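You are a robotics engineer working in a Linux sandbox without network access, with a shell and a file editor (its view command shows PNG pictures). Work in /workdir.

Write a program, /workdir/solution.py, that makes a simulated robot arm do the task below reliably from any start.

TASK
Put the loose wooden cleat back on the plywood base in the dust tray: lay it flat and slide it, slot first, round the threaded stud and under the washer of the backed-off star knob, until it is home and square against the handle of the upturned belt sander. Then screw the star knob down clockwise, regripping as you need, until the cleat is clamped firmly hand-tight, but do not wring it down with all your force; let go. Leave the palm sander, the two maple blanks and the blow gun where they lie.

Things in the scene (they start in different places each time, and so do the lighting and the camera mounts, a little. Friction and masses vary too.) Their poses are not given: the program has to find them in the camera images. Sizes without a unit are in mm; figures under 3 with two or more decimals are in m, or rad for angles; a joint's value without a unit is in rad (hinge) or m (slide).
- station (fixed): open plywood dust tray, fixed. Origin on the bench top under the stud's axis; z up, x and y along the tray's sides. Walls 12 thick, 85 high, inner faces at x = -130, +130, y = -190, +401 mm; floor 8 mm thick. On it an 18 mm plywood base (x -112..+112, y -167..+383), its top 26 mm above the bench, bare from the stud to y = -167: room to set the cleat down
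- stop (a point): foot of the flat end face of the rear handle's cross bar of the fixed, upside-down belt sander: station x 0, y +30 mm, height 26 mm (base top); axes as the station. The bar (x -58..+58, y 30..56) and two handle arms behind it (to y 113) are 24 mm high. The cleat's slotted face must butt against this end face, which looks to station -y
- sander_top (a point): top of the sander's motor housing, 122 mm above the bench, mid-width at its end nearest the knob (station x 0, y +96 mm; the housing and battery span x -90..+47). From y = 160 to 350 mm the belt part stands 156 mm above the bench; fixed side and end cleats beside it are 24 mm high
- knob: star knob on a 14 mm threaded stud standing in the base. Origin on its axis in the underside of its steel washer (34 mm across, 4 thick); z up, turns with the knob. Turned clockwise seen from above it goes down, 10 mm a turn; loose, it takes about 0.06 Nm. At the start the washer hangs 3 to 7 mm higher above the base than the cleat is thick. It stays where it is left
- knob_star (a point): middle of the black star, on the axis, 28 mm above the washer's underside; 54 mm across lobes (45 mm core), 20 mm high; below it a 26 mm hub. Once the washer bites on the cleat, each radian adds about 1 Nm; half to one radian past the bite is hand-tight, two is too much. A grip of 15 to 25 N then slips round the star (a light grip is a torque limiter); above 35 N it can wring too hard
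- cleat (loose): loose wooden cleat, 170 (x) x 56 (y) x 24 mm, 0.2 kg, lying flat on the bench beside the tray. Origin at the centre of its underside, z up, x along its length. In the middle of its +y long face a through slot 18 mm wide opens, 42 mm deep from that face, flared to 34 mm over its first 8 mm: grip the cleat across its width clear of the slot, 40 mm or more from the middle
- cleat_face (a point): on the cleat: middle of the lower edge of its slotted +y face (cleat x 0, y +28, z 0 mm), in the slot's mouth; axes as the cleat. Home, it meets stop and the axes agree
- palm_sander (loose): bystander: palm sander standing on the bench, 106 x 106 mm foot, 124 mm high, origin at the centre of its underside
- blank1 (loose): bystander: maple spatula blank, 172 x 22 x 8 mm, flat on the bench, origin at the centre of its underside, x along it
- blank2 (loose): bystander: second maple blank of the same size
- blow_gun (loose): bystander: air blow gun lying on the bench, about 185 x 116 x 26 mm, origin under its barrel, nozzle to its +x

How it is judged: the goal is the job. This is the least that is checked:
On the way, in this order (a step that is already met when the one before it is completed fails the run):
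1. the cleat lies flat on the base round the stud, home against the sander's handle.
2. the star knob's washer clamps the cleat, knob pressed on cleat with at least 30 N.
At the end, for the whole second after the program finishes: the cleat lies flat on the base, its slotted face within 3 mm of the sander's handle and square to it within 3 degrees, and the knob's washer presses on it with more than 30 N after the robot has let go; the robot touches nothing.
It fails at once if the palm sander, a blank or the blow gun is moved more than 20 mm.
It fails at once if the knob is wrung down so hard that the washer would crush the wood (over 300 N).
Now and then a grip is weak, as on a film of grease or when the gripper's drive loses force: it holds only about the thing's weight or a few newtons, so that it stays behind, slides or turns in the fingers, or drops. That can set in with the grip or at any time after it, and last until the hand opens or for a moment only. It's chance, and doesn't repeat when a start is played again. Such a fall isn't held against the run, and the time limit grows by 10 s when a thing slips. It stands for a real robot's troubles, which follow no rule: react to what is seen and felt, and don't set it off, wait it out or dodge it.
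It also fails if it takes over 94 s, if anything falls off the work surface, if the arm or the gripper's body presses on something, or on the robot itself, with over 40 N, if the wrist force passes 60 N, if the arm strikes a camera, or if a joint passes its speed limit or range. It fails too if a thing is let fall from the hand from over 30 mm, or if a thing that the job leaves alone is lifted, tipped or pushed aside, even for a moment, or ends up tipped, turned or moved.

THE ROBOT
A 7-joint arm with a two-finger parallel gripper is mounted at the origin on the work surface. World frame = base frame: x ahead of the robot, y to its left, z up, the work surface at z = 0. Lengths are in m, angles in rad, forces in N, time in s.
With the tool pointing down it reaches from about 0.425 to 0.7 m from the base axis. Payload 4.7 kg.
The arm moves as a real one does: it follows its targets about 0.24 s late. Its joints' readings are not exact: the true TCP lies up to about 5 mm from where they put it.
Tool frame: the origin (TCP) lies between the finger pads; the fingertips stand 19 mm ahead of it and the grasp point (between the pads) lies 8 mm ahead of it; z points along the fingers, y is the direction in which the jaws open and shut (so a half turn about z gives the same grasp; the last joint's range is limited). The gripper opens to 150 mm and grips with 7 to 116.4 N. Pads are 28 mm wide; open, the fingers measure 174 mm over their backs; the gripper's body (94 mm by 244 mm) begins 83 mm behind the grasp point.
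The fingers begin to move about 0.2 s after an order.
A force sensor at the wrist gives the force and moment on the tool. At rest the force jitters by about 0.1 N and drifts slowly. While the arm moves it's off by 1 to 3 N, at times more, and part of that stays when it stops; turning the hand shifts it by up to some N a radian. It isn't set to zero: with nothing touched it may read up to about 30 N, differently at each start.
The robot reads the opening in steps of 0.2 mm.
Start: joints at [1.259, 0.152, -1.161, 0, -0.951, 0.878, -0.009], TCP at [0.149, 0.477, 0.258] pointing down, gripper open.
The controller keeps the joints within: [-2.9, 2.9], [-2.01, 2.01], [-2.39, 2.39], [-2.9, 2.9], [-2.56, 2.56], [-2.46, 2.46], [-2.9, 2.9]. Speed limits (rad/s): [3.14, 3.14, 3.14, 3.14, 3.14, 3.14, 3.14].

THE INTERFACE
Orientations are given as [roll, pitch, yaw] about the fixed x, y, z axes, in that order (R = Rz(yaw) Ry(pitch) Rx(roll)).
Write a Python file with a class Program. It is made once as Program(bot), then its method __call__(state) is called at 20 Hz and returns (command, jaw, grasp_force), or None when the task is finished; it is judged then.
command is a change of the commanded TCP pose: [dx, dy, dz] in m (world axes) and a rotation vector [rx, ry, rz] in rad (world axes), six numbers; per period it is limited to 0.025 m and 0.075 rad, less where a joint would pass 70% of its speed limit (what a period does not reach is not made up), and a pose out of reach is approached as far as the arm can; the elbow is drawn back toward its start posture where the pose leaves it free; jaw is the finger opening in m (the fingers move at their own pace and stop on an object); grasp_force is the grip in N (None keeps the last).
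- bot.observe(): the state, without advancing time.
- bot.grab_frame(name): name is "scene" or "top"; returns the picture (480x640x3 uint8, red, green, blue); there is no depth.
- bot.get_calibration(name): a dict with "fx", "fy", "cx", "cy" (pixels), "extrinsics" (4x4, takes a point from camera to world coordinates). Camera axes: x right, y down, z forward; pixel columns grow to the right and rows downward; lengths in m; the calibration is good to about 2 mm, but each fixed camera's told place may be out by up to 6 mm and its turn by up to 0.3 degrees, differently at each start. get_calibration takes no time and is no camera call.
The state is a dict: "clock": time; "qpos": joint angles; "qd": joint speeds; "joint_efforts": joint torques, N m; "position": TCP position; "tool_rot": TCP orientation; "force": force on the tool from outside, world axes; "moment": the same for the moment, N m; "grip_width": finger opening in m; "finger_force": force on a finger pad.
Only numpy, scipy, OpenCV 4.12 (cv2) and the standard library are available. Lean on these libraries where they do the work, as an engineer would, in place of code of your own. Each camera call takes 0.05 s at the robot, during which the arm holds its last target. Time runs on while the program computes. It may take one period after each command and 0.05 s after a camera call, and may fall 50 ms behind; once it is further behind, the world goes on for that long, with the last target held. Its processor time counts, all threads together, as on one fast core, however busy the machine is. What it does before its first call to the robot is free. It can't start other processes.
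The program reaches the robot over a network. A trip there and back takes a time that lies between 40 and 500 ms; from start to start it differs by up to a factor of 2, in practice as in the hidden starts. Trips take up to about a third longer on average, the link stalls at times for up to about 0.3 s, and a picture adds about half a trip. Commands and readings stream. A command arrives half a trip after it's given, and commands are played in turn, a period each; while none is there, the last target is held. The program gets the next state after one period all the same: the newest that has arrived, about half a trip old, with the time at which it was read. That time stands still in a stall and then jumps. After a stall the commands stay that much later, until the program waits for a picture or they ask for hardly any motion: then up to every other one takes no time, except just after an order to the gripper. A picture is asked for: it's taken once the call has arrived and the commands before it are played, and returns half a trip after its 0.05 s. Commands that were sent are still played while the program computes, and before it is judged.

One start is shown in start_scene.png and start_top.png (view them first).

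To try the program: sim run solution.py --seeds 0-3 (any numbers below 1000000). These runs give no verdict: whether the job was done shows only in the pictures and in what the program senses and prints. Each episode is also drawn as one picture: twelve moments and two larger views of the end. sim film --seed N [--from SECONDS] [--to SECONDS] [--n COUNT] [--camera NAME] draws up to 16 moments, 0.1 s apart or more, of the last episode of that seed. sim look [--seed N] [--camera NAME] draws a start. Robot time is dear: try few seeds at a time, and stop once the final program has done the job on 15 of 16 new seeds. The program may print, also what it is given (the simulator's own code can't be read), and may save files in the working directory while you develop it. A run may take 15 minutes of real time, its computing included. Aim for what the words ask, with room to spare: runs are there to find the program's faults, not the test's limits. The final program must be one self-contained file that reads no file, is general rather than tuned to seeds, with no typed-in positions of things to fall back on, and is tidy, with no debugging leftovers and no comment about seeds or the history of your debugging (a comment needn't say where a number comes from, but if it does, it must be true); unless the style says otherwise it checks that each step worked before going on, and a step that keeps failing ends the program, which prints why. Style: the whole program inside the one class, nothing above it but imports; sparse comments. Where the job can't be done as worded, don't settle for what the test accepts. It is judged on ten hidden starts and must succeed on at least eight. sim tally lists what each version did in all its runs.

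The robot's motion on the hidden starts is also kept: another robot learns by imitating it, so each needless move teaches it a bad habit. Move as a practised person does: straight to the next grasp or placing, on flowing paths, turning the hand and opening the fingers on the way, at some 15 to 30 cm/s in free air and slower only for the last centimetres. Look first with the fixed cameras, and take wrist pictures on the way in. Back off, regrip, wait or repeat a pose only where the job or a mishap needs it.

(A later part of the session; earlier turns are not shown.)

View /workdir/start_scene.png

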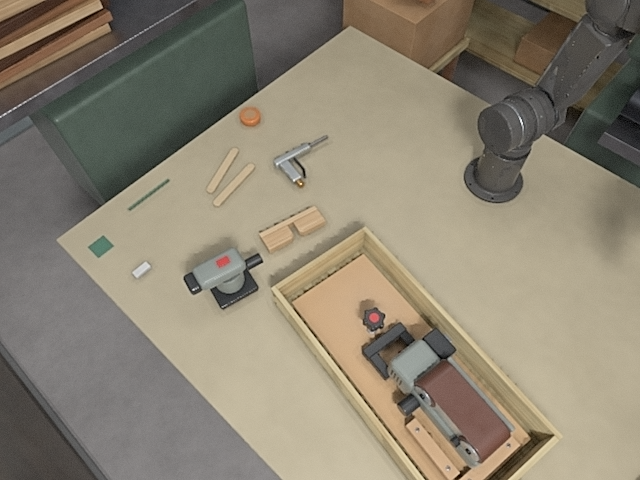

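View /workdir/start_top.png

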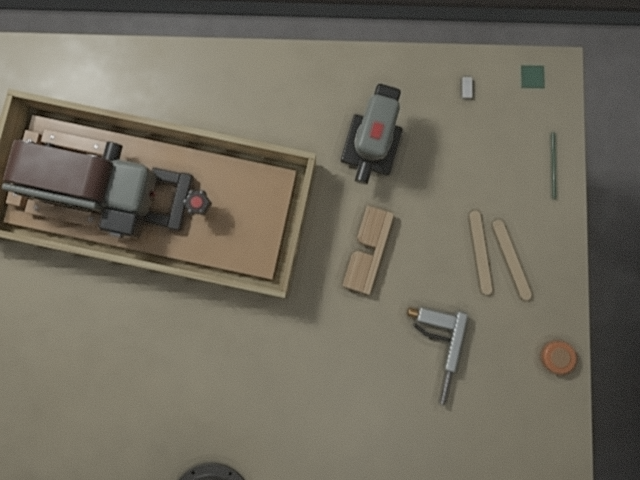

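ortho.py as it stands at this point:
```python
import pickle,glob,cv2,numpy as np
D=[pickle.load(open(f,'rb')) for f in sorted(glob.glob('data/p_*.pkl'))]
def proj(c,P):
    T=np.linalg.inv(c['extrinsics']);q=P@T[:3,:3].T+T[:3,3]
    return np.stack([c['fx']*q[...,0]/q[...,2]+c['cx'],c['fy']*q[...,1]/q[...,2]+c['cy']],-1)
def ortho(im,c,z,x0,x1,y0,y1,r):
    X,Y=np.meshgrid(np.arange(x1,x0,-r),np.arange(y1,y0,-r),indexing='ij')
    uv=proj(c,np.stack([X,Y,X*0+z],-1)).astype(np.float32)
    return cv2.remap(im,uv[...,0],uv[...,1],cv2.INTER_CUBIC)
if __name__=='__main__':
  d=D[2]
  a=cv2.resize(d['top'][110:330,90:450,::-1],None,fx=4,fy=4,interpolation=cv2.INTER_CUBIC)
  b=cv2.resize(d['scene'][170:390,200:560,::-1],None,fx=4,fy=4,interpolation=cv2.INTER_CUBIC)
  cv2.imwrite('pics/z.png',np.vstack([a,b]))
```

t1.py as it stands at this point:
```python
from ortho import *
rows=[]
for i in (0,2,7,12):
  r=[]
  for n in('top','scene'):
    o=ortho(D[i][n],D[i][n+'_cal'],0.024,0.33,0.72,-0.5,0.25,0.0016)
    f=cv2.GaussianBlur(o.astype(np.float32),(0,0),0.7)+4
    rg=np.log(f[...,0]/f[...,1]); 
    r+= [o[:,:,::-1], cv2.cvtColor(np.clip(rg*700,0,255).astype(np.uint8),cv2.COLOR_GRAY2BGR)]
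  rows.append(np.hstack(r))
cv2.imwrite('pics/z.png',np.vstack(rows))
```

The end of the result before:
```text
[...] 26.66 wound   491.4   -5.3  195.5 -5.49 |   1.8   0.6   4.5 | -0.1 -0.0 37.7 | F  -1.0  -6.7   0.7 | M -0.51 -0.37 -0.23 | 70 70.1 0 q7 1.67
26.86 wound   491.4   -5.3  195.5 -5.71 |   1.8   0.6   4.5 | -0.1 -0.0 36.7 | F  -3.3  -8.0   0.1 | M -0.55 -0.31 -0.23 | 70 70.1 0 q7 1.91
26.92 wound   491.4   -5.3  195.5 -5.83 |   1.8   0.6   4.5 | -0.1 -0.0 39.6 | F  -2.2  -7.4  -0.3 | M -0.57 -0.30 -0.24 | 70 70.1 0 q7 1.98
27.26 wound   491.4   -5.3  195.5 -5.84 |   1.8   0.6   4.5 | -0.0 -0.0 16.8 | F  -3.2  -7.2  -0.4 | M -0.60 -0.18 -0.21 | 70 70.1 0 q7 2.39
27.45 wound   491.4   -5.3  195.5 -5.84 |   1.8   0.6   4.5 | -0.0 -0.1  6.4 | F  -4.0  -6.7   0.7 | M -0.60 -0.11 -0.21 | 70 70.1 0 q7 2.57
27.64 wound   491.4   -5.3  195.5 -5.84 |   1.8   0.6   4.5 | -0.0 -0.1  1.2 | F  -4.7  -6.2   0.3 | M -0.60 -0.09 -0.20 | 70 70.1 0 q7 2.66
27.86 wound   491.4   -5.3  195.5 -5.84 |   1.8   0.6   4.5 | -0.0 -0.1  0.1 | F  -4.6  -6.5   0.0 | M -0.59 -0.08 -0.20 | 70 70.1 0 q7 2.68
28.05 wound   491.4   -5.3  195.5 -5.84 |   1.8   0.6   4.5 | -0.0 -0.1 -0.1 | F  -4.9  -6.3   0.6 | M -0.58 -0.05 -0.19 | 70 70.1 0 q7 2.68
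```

View /workdir/pics/film_21_0.png

```bash
cd /workdir; cp data/exp.pkl data/exp0.pkl; cat > pv.py <<'E'
import pickle,sys,cv2,numpy as np
from ortho import proj
L,P=pickle.load(open(sys.argv[1],'rb'))[:2]
T=[]
for k,v in P.items():
    if k=='poses' or k[0]=='start': continue
    im,c,st=v
    u=proj(c,np.array([*st['position'][:2],0.06])).astype(int).clip([110,90],[530,390])
    t=cv2.resize(im[u[1]-90:u[1]+90,u[0]-110:u[0]+110,::-1],None,fx=2.2,fy=2.2,interpolation=cv2.INTER_CUBIC)
    cv2.putText(t,str(k),(5,20),0,.6,(0,255,255),2);T.append(t)
while len(T)%4:T.append(T[0]*0)
cv2.imwrite('pics/z.png',np.vstack([np.hstack(T[i:i+4]) for i in range(0,len(T),4)]))
E
python3 pv.py data/exp.pkl
```

View /workdir/pics/z.png

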